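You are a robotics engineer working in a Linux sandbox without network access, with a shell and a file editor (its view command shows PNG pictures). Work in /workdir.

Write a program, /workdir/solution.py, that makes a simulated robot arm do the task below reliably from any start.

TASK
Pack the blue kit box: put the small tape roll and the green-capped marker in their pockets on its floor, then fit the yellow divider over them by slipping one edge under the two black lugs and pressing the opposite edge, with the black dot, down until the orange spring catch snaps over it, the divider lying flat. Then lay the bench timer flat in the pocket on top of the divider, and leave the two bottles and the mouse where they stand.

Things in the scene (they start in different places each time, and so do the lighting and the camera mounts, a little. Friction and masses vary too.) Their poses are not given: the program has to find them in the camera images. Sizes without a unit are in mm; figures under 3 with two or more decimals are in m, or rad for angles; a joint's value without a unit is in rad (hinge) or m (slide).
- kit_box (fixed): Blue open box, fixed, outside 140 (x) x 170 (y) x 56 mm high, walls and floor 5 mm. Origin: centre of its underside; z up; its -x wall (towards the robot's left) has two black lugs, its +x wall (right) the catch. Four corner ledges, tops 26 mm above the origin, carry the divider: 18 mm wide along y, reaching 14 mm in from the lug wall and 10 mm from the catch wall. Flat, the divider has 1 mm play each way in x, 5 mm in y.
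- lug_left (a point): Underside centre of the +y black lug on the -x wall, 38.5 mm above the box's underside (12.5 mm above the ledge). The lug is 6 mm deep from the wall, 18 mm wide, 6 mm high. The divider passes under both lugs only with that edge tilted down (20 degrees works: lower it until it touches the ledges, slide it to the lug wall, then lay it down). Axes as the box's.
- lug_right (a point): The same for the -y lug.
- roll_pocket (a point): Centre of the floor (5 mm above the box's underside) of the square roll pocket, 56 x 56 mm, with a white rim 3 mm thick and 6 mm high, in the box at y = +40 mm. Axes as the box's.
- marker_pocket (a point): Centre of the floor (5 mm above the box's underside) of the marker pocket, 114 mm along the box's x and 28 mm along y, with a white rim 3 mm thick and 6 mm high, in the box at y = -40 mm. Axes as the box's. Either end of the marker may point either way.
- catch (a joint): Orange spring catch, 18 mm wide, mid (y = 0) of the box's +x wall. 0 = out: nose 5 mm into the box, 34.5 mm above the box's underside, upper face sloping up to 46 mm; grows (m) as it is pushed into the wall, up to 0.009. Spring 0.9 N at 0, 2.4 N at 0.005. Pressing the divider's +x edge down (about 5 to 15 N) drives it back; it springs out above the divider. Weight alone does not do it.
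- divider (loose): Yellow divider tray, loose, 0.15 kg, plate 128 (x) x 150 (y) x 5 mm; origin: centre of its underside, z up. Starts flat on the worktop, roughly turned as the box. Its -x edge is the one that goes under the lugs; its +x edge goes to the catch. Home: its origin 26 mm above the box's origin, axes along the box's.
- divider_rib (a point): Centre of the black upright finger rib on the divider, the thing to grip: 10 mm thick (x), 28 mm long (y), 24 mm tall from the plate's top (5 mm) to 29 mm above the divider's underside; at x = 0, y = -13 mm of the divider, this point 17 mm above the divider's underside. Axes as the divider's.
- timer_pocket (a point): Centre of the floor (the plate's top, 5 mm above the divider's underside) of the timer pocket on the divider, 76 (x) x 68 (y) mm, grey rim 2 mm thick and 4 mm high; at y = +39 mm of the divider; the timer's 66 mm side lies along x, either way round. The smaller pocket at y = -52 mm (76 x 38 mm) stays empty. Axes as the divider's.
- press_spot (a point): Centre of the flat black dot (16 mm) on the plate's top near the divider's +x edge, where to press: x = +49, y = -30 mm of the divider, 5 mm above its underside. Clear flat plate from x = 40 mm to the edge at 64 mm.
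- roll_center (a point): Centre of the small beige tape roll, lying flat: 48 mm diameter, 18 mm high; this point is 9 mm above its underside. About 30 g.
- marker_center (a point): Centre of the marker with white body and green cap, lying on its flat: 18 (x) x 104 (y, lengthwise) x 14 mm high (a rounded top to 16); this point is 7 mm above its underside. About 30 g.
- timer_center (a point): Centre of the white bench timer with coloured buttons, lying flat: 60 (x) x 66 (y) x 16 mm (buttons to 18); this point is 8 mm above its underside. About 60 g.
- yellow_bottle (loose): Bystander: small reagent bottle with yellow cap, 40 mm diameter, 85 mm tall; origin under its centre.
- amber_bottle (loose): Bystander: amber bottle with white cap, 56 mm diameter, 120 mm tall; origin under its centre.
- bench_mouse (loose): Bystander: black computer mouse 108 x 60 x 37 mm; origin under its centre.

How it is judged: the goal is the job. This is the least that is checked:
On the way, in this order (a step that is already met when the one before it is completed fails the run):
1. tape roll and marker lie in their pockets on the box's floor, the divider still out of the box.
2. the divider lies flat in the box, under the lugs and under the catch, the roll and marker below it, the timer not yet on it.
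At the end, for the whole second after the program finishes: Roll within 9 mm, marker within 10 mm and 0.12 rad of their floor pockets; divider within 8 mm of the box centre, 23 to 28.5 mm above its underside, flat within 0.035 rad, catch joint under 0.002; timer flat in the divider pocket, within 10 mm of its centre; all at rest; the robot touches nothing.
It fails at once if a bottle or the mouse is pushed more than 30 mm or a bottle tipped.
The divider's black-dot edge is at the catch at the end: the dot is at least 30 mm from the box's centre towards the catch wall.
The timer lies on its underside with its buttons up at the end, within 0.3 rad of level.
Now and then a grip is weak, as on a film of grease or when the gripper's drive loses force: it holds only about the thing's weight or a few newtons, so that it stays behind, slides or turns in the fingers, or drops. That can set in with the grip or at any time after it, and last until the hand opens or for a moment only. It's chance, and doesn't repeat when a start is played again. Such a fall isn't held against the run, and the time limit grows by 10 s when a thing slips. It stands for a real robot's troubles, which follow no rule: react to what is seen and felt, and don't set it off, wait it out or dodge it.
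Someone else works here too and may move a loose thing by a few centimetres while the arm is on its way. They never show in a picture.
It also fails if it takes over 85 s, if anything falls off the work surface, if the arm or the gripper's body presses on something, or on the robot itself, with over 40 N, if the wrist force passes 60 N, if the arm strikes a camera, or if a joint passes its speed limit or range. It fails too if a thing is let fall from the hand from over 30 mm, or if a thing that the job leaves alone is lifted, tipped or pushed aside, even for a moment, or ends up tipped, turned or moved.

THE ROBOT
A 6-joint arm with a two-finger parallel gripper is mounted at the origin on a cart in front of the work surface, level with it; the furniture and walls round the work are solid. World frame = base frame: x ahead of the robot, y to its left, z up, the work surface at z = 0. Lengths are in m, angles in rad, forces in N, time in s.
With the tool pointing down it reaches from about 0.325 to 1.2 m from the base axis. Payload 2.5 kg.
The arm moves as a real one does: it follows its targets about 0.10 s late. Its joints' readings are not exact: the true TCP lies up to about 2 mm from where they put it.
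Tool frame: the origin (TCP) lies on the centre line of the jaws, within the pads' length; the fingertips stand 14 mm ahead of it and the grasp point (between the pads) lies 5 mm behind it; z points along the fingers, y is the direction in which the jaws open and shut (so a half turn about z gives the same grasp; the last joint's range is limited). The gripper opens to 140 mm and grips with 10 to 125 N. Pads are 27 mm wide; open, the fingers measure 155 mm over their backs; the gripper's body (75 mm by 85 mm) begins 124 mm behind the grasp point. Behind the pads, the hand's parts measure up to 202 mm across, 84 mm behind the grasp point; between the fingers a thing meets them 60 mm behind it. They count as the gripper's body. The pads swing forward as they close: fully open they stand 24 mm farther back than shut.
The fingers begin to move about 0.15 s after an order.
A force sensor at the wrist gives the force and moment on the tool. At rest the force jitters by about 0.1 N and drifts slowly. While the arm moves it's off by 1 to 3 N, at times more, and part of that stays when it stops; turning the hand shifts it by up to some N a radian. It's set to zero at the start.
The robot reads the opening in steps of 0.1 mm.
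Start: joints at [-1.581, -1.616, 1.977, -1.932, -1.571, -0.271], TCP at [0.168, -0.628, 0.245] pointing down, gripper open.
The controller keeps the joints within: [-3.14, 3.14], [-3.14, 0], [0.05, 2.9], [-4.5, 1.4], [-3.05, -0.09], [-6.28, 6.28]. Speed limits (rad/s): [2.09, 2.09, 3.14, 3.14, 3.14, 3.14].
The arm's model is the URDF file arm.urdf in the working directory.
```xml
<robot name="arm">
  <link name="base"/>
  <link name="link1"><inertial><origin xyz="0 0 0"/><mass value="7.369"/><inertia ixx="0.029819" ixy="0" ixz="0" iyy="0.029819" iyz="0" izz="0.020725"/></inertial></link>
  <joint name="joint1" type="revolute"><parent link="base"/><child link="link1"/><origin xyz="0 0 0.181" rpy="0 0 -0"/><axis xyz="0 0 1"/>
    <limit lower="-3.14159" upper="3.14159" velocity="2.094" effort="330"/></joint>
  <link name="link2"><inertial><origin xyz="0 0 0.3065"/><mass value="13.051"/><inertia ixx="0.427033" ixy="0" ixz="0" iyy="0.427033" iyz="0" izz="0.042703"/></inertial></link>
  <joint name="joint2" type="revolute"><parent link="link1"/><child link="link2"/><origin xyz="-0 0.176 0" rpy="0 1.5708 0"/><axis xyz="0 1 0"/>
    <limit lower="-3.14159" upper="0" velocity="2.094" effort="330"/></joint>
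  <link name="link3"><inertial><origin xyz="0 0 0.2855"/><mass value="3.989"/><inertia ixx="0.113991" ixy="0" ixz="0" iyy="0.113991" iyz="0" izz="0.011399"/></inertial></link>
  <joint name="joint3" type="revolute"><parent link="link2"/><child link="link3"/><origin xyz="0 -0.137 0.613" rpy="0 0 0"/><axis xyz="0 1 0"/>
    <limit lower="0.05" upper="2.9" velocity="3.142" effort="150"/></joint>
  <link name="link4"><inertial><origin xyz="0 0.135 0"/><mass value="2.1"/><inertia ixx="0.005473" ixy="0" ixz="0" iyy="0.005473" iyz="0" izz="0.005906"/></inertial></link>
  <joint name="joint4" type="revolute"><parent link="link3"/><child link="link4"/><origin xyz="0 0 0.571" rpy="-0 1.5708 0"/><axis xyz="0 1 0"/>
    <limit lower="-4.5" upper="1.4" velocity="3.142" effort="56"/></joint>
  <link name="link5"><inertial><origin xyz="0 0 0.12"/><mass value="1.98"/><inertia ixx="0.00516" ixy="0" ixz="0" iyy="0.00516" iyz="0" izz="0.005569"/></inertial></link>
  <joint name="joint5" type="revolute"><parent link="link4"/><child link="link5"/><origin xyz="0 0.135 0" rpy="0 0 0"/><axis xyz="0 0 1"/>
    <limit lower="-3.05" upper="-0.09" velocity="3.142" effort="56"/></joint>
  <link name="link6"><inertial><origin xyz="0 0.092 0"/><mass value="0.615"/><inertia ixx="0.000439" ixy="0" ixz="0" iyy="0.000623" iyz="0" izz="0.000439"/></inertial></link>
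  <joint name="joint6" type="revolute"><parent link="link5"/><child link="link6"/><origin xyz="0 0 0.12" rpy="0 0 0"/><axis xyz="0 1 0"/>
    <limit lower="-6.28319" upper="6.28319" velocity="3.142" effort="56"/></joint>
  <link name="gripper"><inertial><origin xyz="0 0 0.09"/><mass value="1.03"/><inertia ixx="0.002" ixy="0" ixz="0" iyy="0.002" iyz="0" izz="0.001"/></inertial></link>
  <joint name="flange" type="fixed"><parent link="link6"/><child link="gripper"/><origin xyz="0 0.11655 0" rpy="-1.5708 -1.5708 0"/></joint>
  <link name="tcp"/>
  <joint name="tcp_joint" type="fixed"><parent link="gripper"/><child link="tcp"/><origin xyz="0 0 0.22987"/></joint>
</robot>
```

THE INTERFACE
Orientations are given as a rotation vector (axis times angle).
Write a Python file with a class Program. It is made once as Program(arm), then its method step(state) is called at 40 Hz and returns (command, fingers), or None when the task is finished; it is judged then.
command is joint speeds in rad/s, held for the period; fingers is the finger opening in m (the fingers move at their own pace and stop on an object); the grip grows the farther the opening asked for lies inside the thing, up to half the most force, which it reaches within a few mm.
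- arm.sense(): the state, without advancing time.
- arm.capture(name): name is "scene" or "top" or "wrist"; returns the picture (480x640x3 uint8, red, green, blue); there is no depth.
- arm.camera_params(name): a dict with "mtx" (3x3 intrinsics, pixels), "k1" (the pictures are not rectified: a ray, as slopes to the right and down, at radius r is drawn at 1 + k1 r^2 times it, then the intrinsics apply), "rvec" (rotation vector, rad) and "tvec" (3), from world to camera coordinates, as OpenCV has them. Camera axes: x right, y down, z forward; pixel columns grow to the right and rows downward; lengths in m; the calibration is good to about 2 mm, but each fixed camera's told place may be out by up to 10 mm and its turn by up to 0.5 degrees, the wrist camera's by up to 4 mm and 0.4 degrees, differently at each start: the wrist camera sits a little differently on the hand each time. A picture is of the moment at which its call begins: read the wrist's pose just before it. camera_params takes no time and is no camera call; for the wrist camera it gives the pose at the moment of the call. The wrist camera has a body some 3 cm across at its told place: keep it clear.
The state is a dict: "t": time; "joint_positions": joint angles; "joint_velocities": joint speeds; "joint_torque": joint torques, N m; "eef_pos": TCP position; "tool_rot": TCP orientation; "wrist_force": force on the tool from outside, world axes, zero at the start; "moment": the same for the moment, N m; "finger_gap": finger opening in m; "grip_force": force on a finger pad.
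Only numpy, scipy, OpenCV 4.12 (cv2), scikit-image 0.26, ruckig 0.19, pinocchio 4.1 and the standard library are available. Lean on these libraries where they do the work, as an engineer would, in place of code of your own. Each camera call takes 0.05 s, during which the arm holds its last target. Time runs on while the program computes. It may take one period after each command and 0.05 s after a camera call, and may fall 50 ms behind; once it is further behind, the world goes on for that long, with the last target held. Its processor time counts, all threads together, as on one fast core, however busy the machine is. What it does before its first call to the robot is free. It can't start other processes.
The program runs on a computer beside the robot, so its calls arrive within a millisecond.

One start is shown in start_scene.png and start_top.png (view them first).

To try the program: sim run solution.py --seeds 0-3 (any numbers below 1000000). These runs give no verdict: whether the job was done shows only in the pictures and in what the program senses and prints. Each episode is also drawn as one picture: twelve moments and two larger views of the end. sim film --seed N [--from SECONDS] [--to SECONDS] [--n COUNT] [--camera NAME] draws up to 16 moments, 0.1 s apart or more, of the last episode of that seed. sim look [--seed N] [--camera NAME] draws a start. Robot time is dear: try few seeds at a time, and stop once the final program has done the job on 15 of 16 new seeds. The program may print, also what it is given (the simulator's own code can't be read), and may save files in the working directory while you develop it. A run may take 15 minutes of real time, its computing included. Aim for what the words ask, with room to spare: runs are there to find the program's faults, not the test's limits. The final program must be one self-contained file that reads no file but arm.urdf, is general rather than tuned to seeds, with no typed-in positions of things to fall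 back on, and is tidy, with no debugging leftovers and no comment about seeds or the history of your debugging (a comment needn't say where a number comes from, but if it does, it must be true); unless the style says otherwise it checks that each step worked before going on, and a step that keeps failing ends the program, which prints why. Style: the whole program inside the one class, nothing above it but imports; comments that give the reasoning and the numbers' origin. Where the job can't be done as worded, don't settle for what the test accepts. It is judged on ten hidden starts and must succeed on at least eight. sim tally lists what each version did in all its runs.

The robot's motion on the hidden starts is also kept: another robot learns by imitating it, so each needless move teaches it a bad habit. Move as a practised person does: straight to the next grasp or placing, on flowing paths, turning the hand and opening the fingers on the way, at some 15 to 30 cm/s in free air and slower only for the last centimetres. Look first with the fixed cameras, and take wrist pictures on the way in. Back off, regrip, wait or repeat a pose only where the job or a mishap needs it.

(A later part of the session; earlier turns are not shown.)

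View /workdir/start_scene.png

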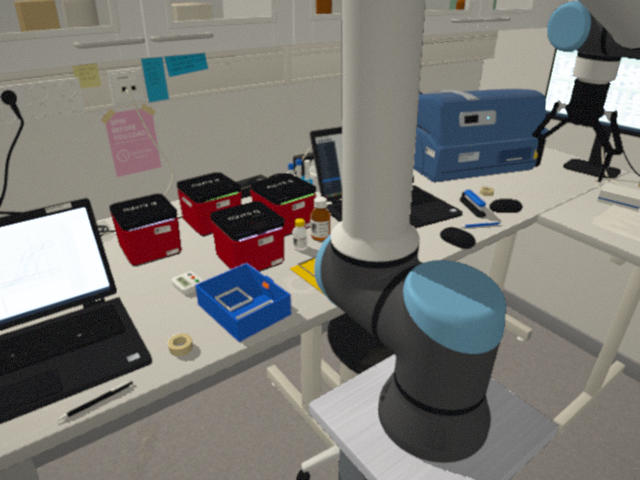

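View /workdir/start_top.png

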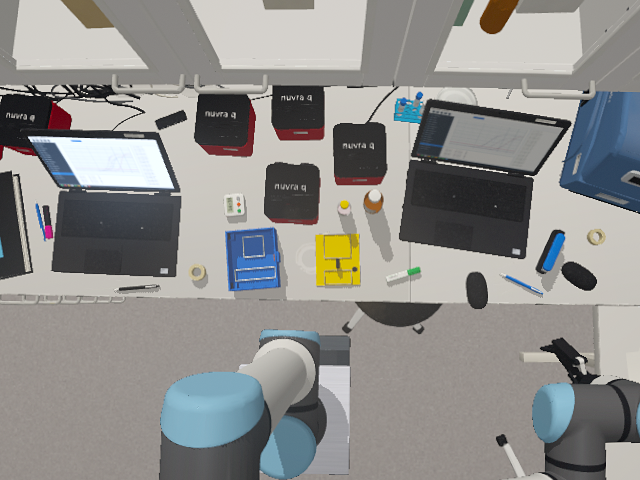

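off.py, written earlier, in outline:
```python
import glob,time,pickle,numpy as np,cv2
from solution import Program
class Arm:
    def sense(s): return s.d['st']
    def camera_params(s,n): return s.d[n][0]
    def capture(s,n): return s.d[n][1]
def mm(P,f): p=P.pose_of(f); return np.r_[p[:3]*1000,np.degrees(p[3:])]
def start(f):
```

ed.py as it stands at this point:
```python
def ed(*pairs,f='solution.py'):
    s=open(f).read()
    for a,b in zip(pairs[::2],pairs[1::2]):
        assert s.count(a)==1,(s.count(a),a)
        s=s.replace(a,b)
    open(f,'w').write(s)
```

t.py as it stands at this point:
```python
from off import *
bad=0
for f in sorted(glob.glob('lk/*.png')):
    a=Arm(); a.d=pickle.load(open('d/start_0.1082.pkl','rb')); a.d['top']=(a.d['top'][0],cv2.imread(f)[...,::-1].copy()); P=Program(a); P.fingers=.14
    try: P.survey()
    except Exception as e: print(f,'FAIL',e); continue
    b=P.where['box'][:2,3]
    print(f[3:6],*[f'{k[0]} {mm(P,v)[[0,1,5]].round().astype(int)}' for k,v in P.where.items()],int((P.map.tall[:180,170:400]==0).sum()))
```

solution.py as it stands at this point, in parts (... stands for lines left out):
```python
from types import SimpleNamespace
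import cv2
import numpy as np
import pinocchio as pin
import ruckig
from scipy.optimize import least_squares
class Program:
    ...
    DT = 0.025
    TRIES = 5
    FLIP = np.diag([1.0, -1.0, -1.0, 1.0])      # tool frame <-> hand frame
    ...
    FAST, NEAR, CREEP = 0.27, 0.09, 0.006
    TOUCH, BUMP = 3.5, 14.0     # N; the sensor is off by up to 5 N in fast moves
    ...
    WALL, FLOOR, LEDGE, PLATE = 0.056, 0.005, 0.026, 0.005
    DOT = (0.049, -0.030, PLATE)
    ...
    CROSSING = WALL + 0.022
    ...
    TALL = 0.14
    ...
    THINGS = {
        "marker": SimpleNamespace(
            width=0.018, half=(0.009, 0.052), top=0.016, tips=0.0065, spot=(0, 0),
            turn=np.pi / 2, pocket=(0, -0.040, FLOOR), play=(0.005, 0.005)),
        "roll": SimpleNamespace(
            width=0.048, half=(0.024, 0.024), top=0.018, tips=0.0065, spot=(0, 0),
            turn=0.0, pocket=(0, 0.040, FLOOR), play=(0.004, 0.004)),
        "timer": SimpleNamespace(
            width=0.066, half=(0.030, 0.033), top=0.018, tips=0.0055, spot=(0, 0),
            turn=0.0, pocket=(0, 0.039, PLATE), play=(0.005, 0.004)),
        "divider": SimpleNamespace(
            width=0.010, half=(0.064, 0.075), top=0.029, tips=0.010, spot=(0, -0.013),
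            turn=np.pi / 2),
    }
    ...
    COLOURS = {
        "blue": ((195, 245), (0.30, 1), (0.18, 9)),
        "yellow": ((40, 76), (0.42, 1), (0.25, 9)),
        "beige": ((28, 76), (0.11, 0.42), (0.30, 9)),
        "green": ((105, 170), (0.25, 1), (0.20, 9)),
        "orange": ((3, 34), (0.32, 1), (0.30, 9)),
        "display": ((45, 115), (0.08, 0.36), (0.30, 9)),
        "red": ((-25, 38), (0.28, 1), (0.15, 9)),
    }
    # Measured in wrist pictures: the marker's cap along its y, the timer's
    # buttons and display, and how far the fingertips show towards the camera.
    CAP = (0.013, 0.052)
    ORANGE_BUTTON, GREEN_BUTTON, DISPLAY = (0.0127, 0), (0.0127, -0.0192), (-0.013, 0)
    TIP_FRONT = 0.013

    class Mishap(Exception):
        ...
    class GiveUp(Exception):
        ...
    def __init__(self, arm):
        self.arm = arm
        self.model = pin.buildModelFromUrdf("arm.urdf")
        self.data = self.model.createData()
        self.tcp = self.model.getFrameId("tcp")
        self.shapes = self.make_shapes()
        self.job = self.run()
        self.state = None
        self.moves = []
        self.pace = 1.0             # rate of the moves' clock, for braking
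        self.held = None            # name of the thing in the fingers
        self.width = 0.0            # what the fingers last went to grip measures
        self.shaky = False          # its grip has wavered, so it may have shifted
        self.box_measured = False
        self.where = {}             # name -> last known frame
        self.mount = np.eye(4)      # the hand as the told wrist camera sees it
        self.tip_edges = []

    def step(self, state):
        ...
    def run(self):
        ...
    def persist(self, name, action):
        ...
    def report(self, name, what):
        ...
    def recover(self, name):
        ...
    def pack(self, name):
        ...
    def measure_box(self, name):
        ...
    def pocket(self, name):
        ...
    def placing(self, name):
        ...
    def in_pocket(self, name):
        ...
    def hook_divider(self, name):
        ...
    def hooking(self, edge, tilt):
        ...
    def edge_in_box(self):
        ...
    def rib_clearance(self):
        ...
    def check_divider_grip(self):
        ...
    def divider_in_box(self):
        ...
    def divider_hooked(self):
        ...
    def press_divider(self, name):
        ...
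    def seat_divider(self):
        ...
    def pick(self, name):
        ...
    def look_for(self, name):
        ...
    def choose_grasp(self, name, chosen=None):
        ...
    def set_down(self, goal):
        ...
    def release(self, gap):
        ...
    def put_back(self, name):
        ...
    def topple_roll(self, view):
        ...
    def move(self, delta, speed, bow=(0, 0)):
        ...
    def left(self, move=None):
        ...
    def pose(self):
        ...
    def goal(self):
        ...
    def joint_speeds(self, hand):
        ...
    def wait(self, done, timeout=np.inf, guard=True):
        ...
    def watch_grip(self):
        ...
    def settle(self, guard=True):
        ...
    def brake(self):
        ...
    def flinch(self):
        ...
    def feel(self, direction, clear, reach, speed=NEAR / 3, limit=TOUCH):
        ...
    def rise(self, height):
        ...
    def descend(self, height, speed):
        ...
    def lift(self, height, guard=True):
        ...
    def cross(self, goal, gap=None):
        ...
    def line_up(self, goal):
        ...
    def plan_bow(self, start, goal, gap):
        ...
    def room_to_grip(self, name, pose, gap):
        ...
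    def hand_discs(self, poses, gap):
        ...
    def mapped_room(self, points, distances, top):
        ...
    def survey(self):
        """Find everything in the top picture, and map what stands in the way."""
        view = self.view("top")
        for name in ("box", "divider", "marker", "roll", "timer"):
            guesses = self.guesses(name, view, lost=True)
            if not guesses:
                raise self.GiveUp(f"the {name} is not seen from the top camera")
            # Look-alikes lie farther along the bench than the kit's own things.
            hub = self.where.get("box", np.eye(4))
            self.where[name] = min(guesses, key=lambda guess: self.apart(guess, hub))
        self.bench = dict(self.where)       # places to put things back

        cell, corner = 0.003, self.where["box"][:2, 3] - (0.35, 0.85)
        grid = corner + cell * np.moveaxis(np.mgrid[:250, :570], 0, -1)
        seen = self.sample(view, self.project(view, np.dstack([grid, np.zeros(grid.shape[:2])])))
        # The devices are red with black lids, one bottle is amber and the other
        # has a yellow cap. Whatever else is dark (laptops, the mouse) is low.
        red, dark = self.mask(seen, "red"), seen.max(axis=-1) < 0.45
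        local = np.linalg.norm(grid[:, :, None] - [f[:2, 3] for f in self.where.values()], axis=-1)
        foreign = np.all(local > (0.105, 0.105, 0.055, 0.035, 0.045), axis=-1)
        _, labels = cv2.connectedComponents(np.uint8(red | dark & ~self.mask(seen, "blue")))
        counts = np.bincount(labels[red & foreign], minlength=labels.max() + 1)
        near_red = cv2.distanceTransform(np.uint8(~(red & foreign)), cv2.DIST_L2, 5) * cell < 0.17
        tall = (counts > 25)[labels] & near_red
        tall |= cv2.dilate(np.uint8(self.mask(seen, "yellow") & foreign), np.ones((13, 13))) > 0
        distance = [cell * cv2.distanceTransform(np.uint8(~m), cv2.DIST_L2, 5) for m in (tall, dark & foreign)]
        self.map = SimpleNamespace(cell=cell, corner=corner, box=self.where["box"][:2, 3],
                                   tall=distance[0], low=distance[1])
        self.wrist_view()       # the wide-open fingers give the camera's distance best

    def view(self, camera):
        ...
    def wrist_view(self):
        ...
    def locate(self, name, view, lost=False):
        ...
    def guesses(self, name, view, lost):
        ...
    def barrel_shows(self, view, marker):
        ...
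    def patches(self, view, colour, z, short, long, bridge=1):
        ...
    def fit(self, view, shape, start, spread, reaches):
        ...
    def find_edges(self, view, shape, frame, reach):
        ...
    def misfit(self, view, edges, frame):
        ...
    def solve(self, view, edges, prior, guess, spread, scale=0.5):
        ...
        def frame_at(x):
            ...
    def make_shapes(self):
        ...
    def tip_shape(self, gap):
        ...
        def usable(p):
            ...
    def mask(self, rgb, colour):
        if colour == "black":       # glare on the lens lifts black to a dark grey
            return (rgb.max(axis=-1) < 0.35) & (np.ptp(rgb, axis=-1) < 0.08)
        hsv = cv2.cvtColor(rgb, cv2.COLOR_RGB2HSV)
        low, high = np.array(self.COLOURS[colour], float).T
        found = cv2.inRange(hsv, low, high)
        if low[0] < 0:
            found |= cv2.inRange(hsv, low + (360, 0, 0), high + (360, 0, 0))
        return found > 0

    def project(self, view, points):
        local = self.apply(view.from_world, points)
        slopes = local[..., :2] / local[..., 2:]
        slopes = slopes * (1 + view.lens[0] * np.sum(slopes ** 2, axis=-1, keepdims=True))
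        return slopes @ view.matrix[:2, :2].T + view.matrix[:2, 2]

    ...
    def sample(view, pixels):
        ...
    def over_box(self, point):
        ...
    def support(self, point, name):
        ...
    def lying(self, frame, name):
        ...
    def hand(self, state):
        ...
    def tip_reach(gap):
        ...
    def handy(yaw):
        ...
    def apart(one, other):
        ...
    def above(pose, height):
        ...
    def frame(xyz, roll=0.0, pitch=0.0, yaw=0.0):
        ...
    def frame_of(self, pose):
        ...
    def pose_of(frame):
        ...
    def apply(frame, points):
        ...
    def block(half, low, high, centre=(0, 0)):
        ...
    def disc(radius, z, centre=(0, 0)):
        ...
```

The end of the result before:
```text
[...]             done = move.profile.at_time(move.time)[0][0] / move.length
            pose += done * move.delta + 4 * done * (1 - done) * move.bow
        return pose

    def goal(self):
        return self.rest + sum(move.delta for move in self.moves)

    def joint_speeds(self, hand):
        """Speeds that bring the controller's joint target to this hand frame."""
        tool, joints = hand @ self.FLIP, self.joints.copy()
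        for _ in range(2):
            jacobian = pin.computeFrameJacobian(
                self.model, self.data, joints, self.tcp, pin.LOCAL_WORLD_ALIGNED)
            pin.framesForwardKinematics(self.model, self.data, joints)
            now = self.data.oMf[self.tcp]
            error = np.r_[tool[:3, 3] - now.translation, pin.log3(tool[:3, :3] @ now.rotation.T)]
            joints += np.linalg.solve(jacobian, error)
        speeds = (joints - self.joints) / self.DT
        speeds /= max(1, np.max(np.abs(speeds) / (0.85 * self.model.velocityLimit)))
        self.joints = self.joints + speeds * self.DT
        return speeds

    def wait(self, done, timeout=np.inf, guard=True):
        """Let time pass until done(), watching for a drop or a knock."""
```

```bash
cd /workdir; cat > t.py <<'E'
from off import *
import sys
o=[]
for s in sys.argv[1:]:
    a=Arm(); a.d=pickle.load(open('d/start_0.1082.pkl','rb')); a.d['top']=(a.d['top'][0],cv2.imread(f'lk/{s}.png')[...,::-1].copy()); P=Program(a); P.fingers=.14; P.survey()
    v=P.view('top'); g=P.map.corner+P.map.cell*np.moveaxis(np.mgrid[:250,:570],0,-1)
    seen=P.sample(v,P.project(v,np.dstack([g,np.zeros(g.shape[:2])])))
    im=np.uint8(np.clip(seen*220,0,255))[...,::-1]; m=np.repeat(np.uint8(255-(P.map.tall==0)*140-(P.map.low==0)*60)[...,None],3,-1); m[P.mask(seen,'red')]=(0,0,255)
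    o.append(cv2.resize(np.hstack([im[::-1,::-1][:190,90:490],m[::-1,::-1][:190,90:490]]),None,fx=2,fy=2))
cv2.imwrite('m.png',np.vstack(o))
E
python3 t.py 100 125 169 126
```

View /workdir/m.png

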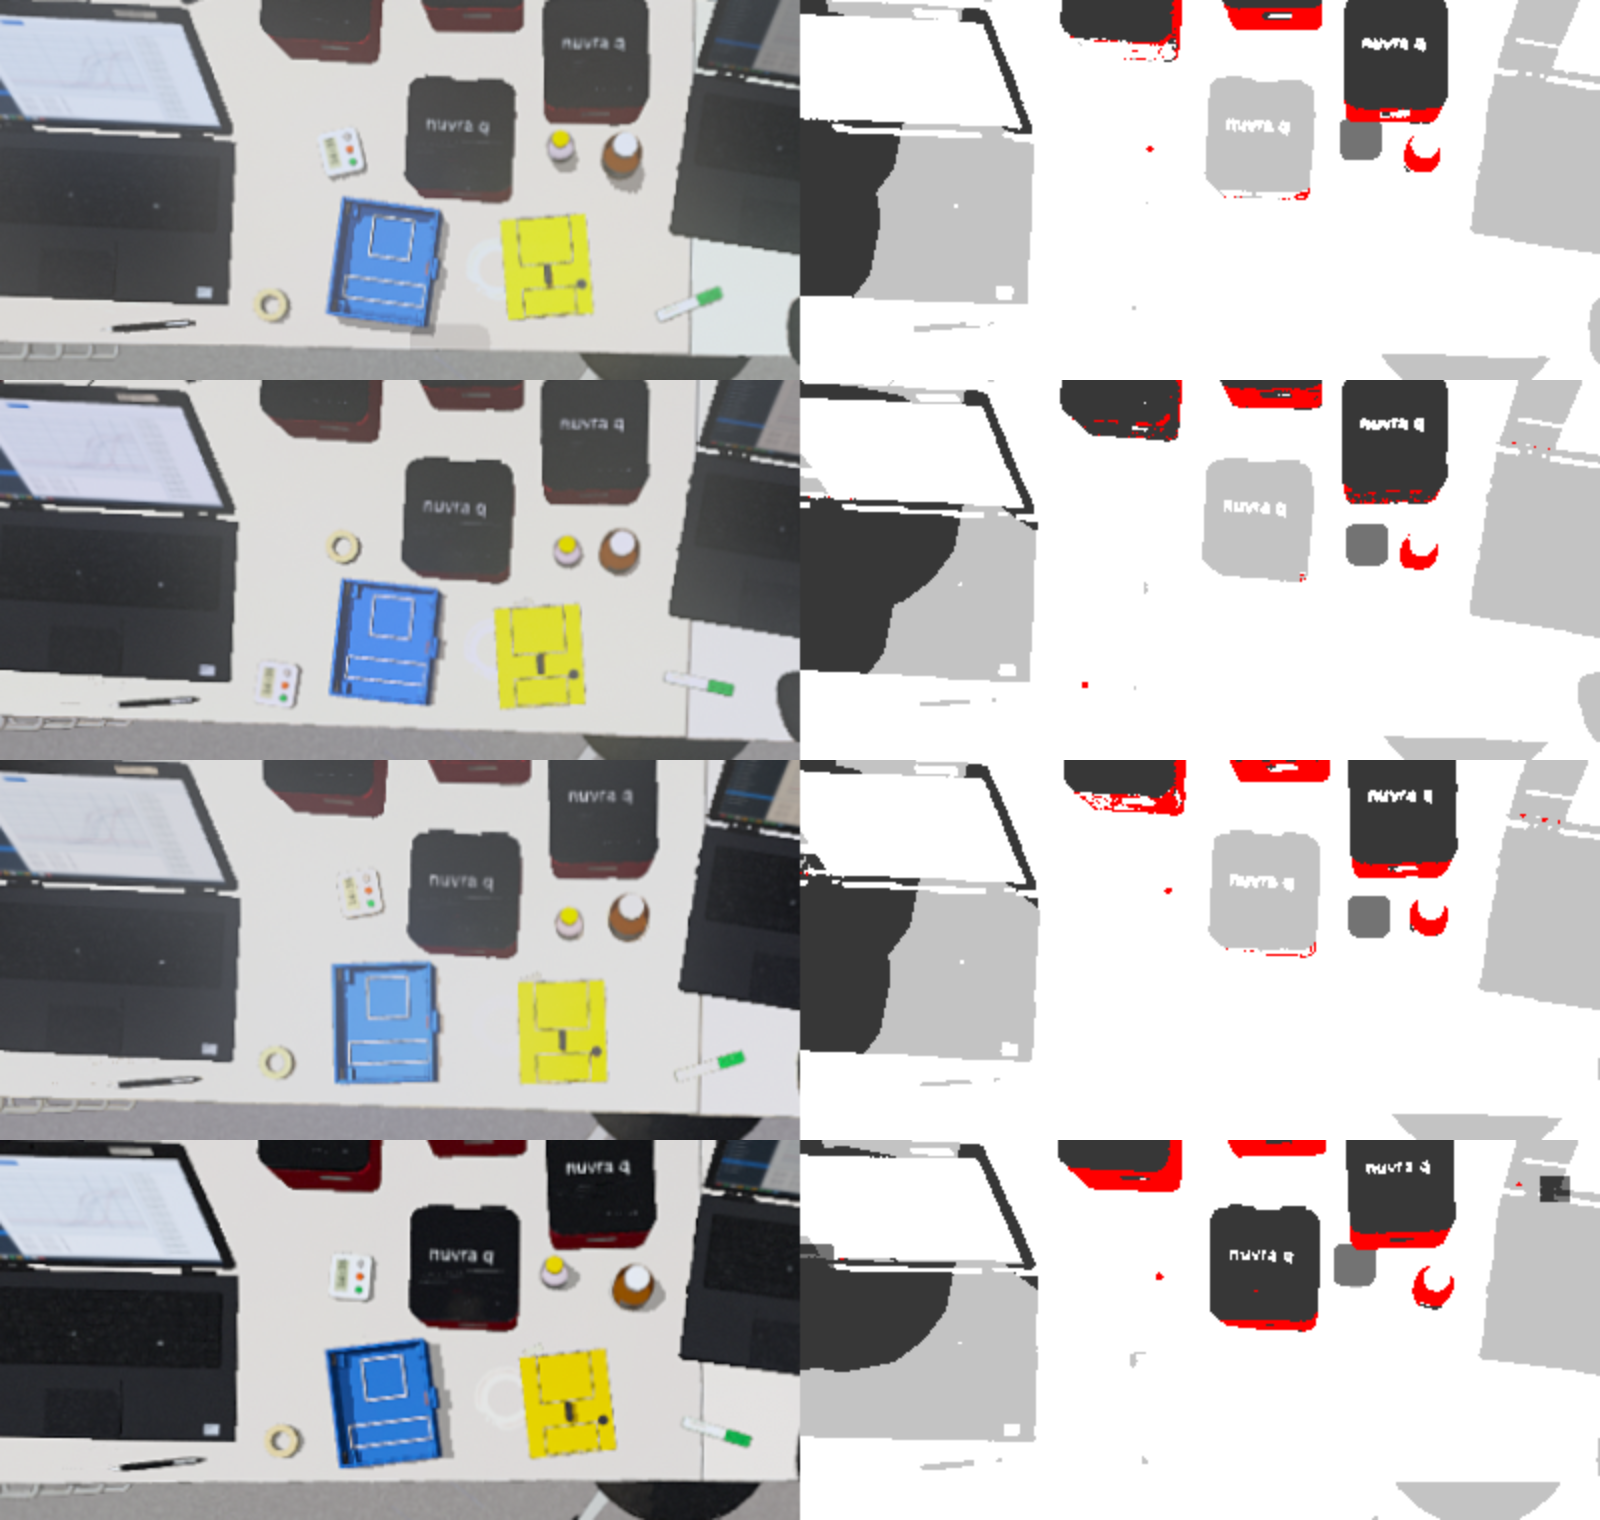

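```bash
cd /workdir; python3 - <<'E'
from ed import ed
s=open('solution.py').read()
def between(a,b): i=s.index(a); return s[i:s.index(b,i)]
ed('''        "red": ((-25, 38), (0.28, 1), (0.15, 9)),\n''','',
between('        found = cv2.inRange(hsv, low, high)','    def project'),'        return cv2.inRange(hsv, low, high) > 0\n\n',
'''        self.bench = dict(self.where)       # places to put things back

''','''        self.bench = dict(self.where)       # places to put things back
        self.map = self.obstacle_map(view)
        self.wrist_view()       # the wide-open fingers give the camera's distance best

    def obstacle_map(self, view):
        """Grids of the distance to the nearest tall and the nearest low obstacle."""
''',
between('        # The devices are red with','    def view('),
'''        # Leave out the kit's own things, each by a circle round it.
        apart = np.linalg.norm(grid[:, :, None] - [frame[:2, 3] for frame in self.where.values()], axis=-1)
        foreign = np.all(apart > (0.105, 0.105, 0.055, 0.035, 0.045), axis=-1)
        # A difference of channels, unlike saturation, survives glare on the lens.
        red = foreign & (seen[..., 0] - seen[..., 1:].max(axis=-1) > 0.07) & (seen[..., 0] < 0.8)
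        dark = foreign & (seen.max(axis=-1) < 0.47) & ~self.mask(seen, "blue")
        # Tall: the devices (red, with black lids some 0.15 m square), the amber bottle
        # and the one with the yellow cap. The laptops and the mouse are dark and low.
        _, labels, stats, _ = cv2.connectedComponentsWithStats(np.uint8(red | dark))
        sides = stats[:, 2:4] * cell
        lid_sized = np.all((sides > 0.12) & (sides < 0.22), axis=1)
        reddened = np.bincount(labels[red], minlength=len(stats)) > 25

        def distance_to(mask):
            return cell * cv2.distanceTransform(np.uint8(~mask), cv2.DIST_L2, 5)

        tall = lid_sized[labels] | reddened[labels] & (distance_to(red) < 0.17)
        tall |= distance_to(foreign & self.mask(seen, "yellow")) < 0.018
        return SimpleNamespace(cell=cell, corner=corner, box=self.where["box"][:2, 3],
                               tall=distance_to(tall), low=distance_to(dark))

''',
'''        self.width = 0.0            # what the fingers last went to grip measures
        self.shaky = False          # its grip has wavered, so it may have shifted
''','''        self.grasp = np.eye(4)      # the hand in that thing's frame
        self.width = 0.0            # its width between the jaws
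        self.firm = 0.0             # the grip force it was taken with
        self.shaky = False          # the grip has wavered, so it may have shifted
''')
ed("; m[P.mask(seen,'red')]=(0,0,255)","",f='t.py')
E
python3 t.py 100 125 169 126; cat > t2.py <<'E'
from off import *
r=[]
for f in sorted(glob.glob('lk/*.png')):
    a=Arm(); a.d=pickle.load(open('d/start_0.1082.pkl','rb')); a.d['top']=(a.d['top'][0],cv2.imread(f)[...,::-1].copy()); P=Program(a); P.fingers=.14; P.survey()
    r.append(np.uint8(255-(P.map.tall==0)*170-(P.map.low==0)*50)[::-1,::-1][20:190:2,100:480:2])
cv2.imwrite('m2.png',np.vstack([np.hstack(r[i:i+7]) for i in range(0,70,7)]))
E
python3 t2.py
```

View /workdir/m2.png

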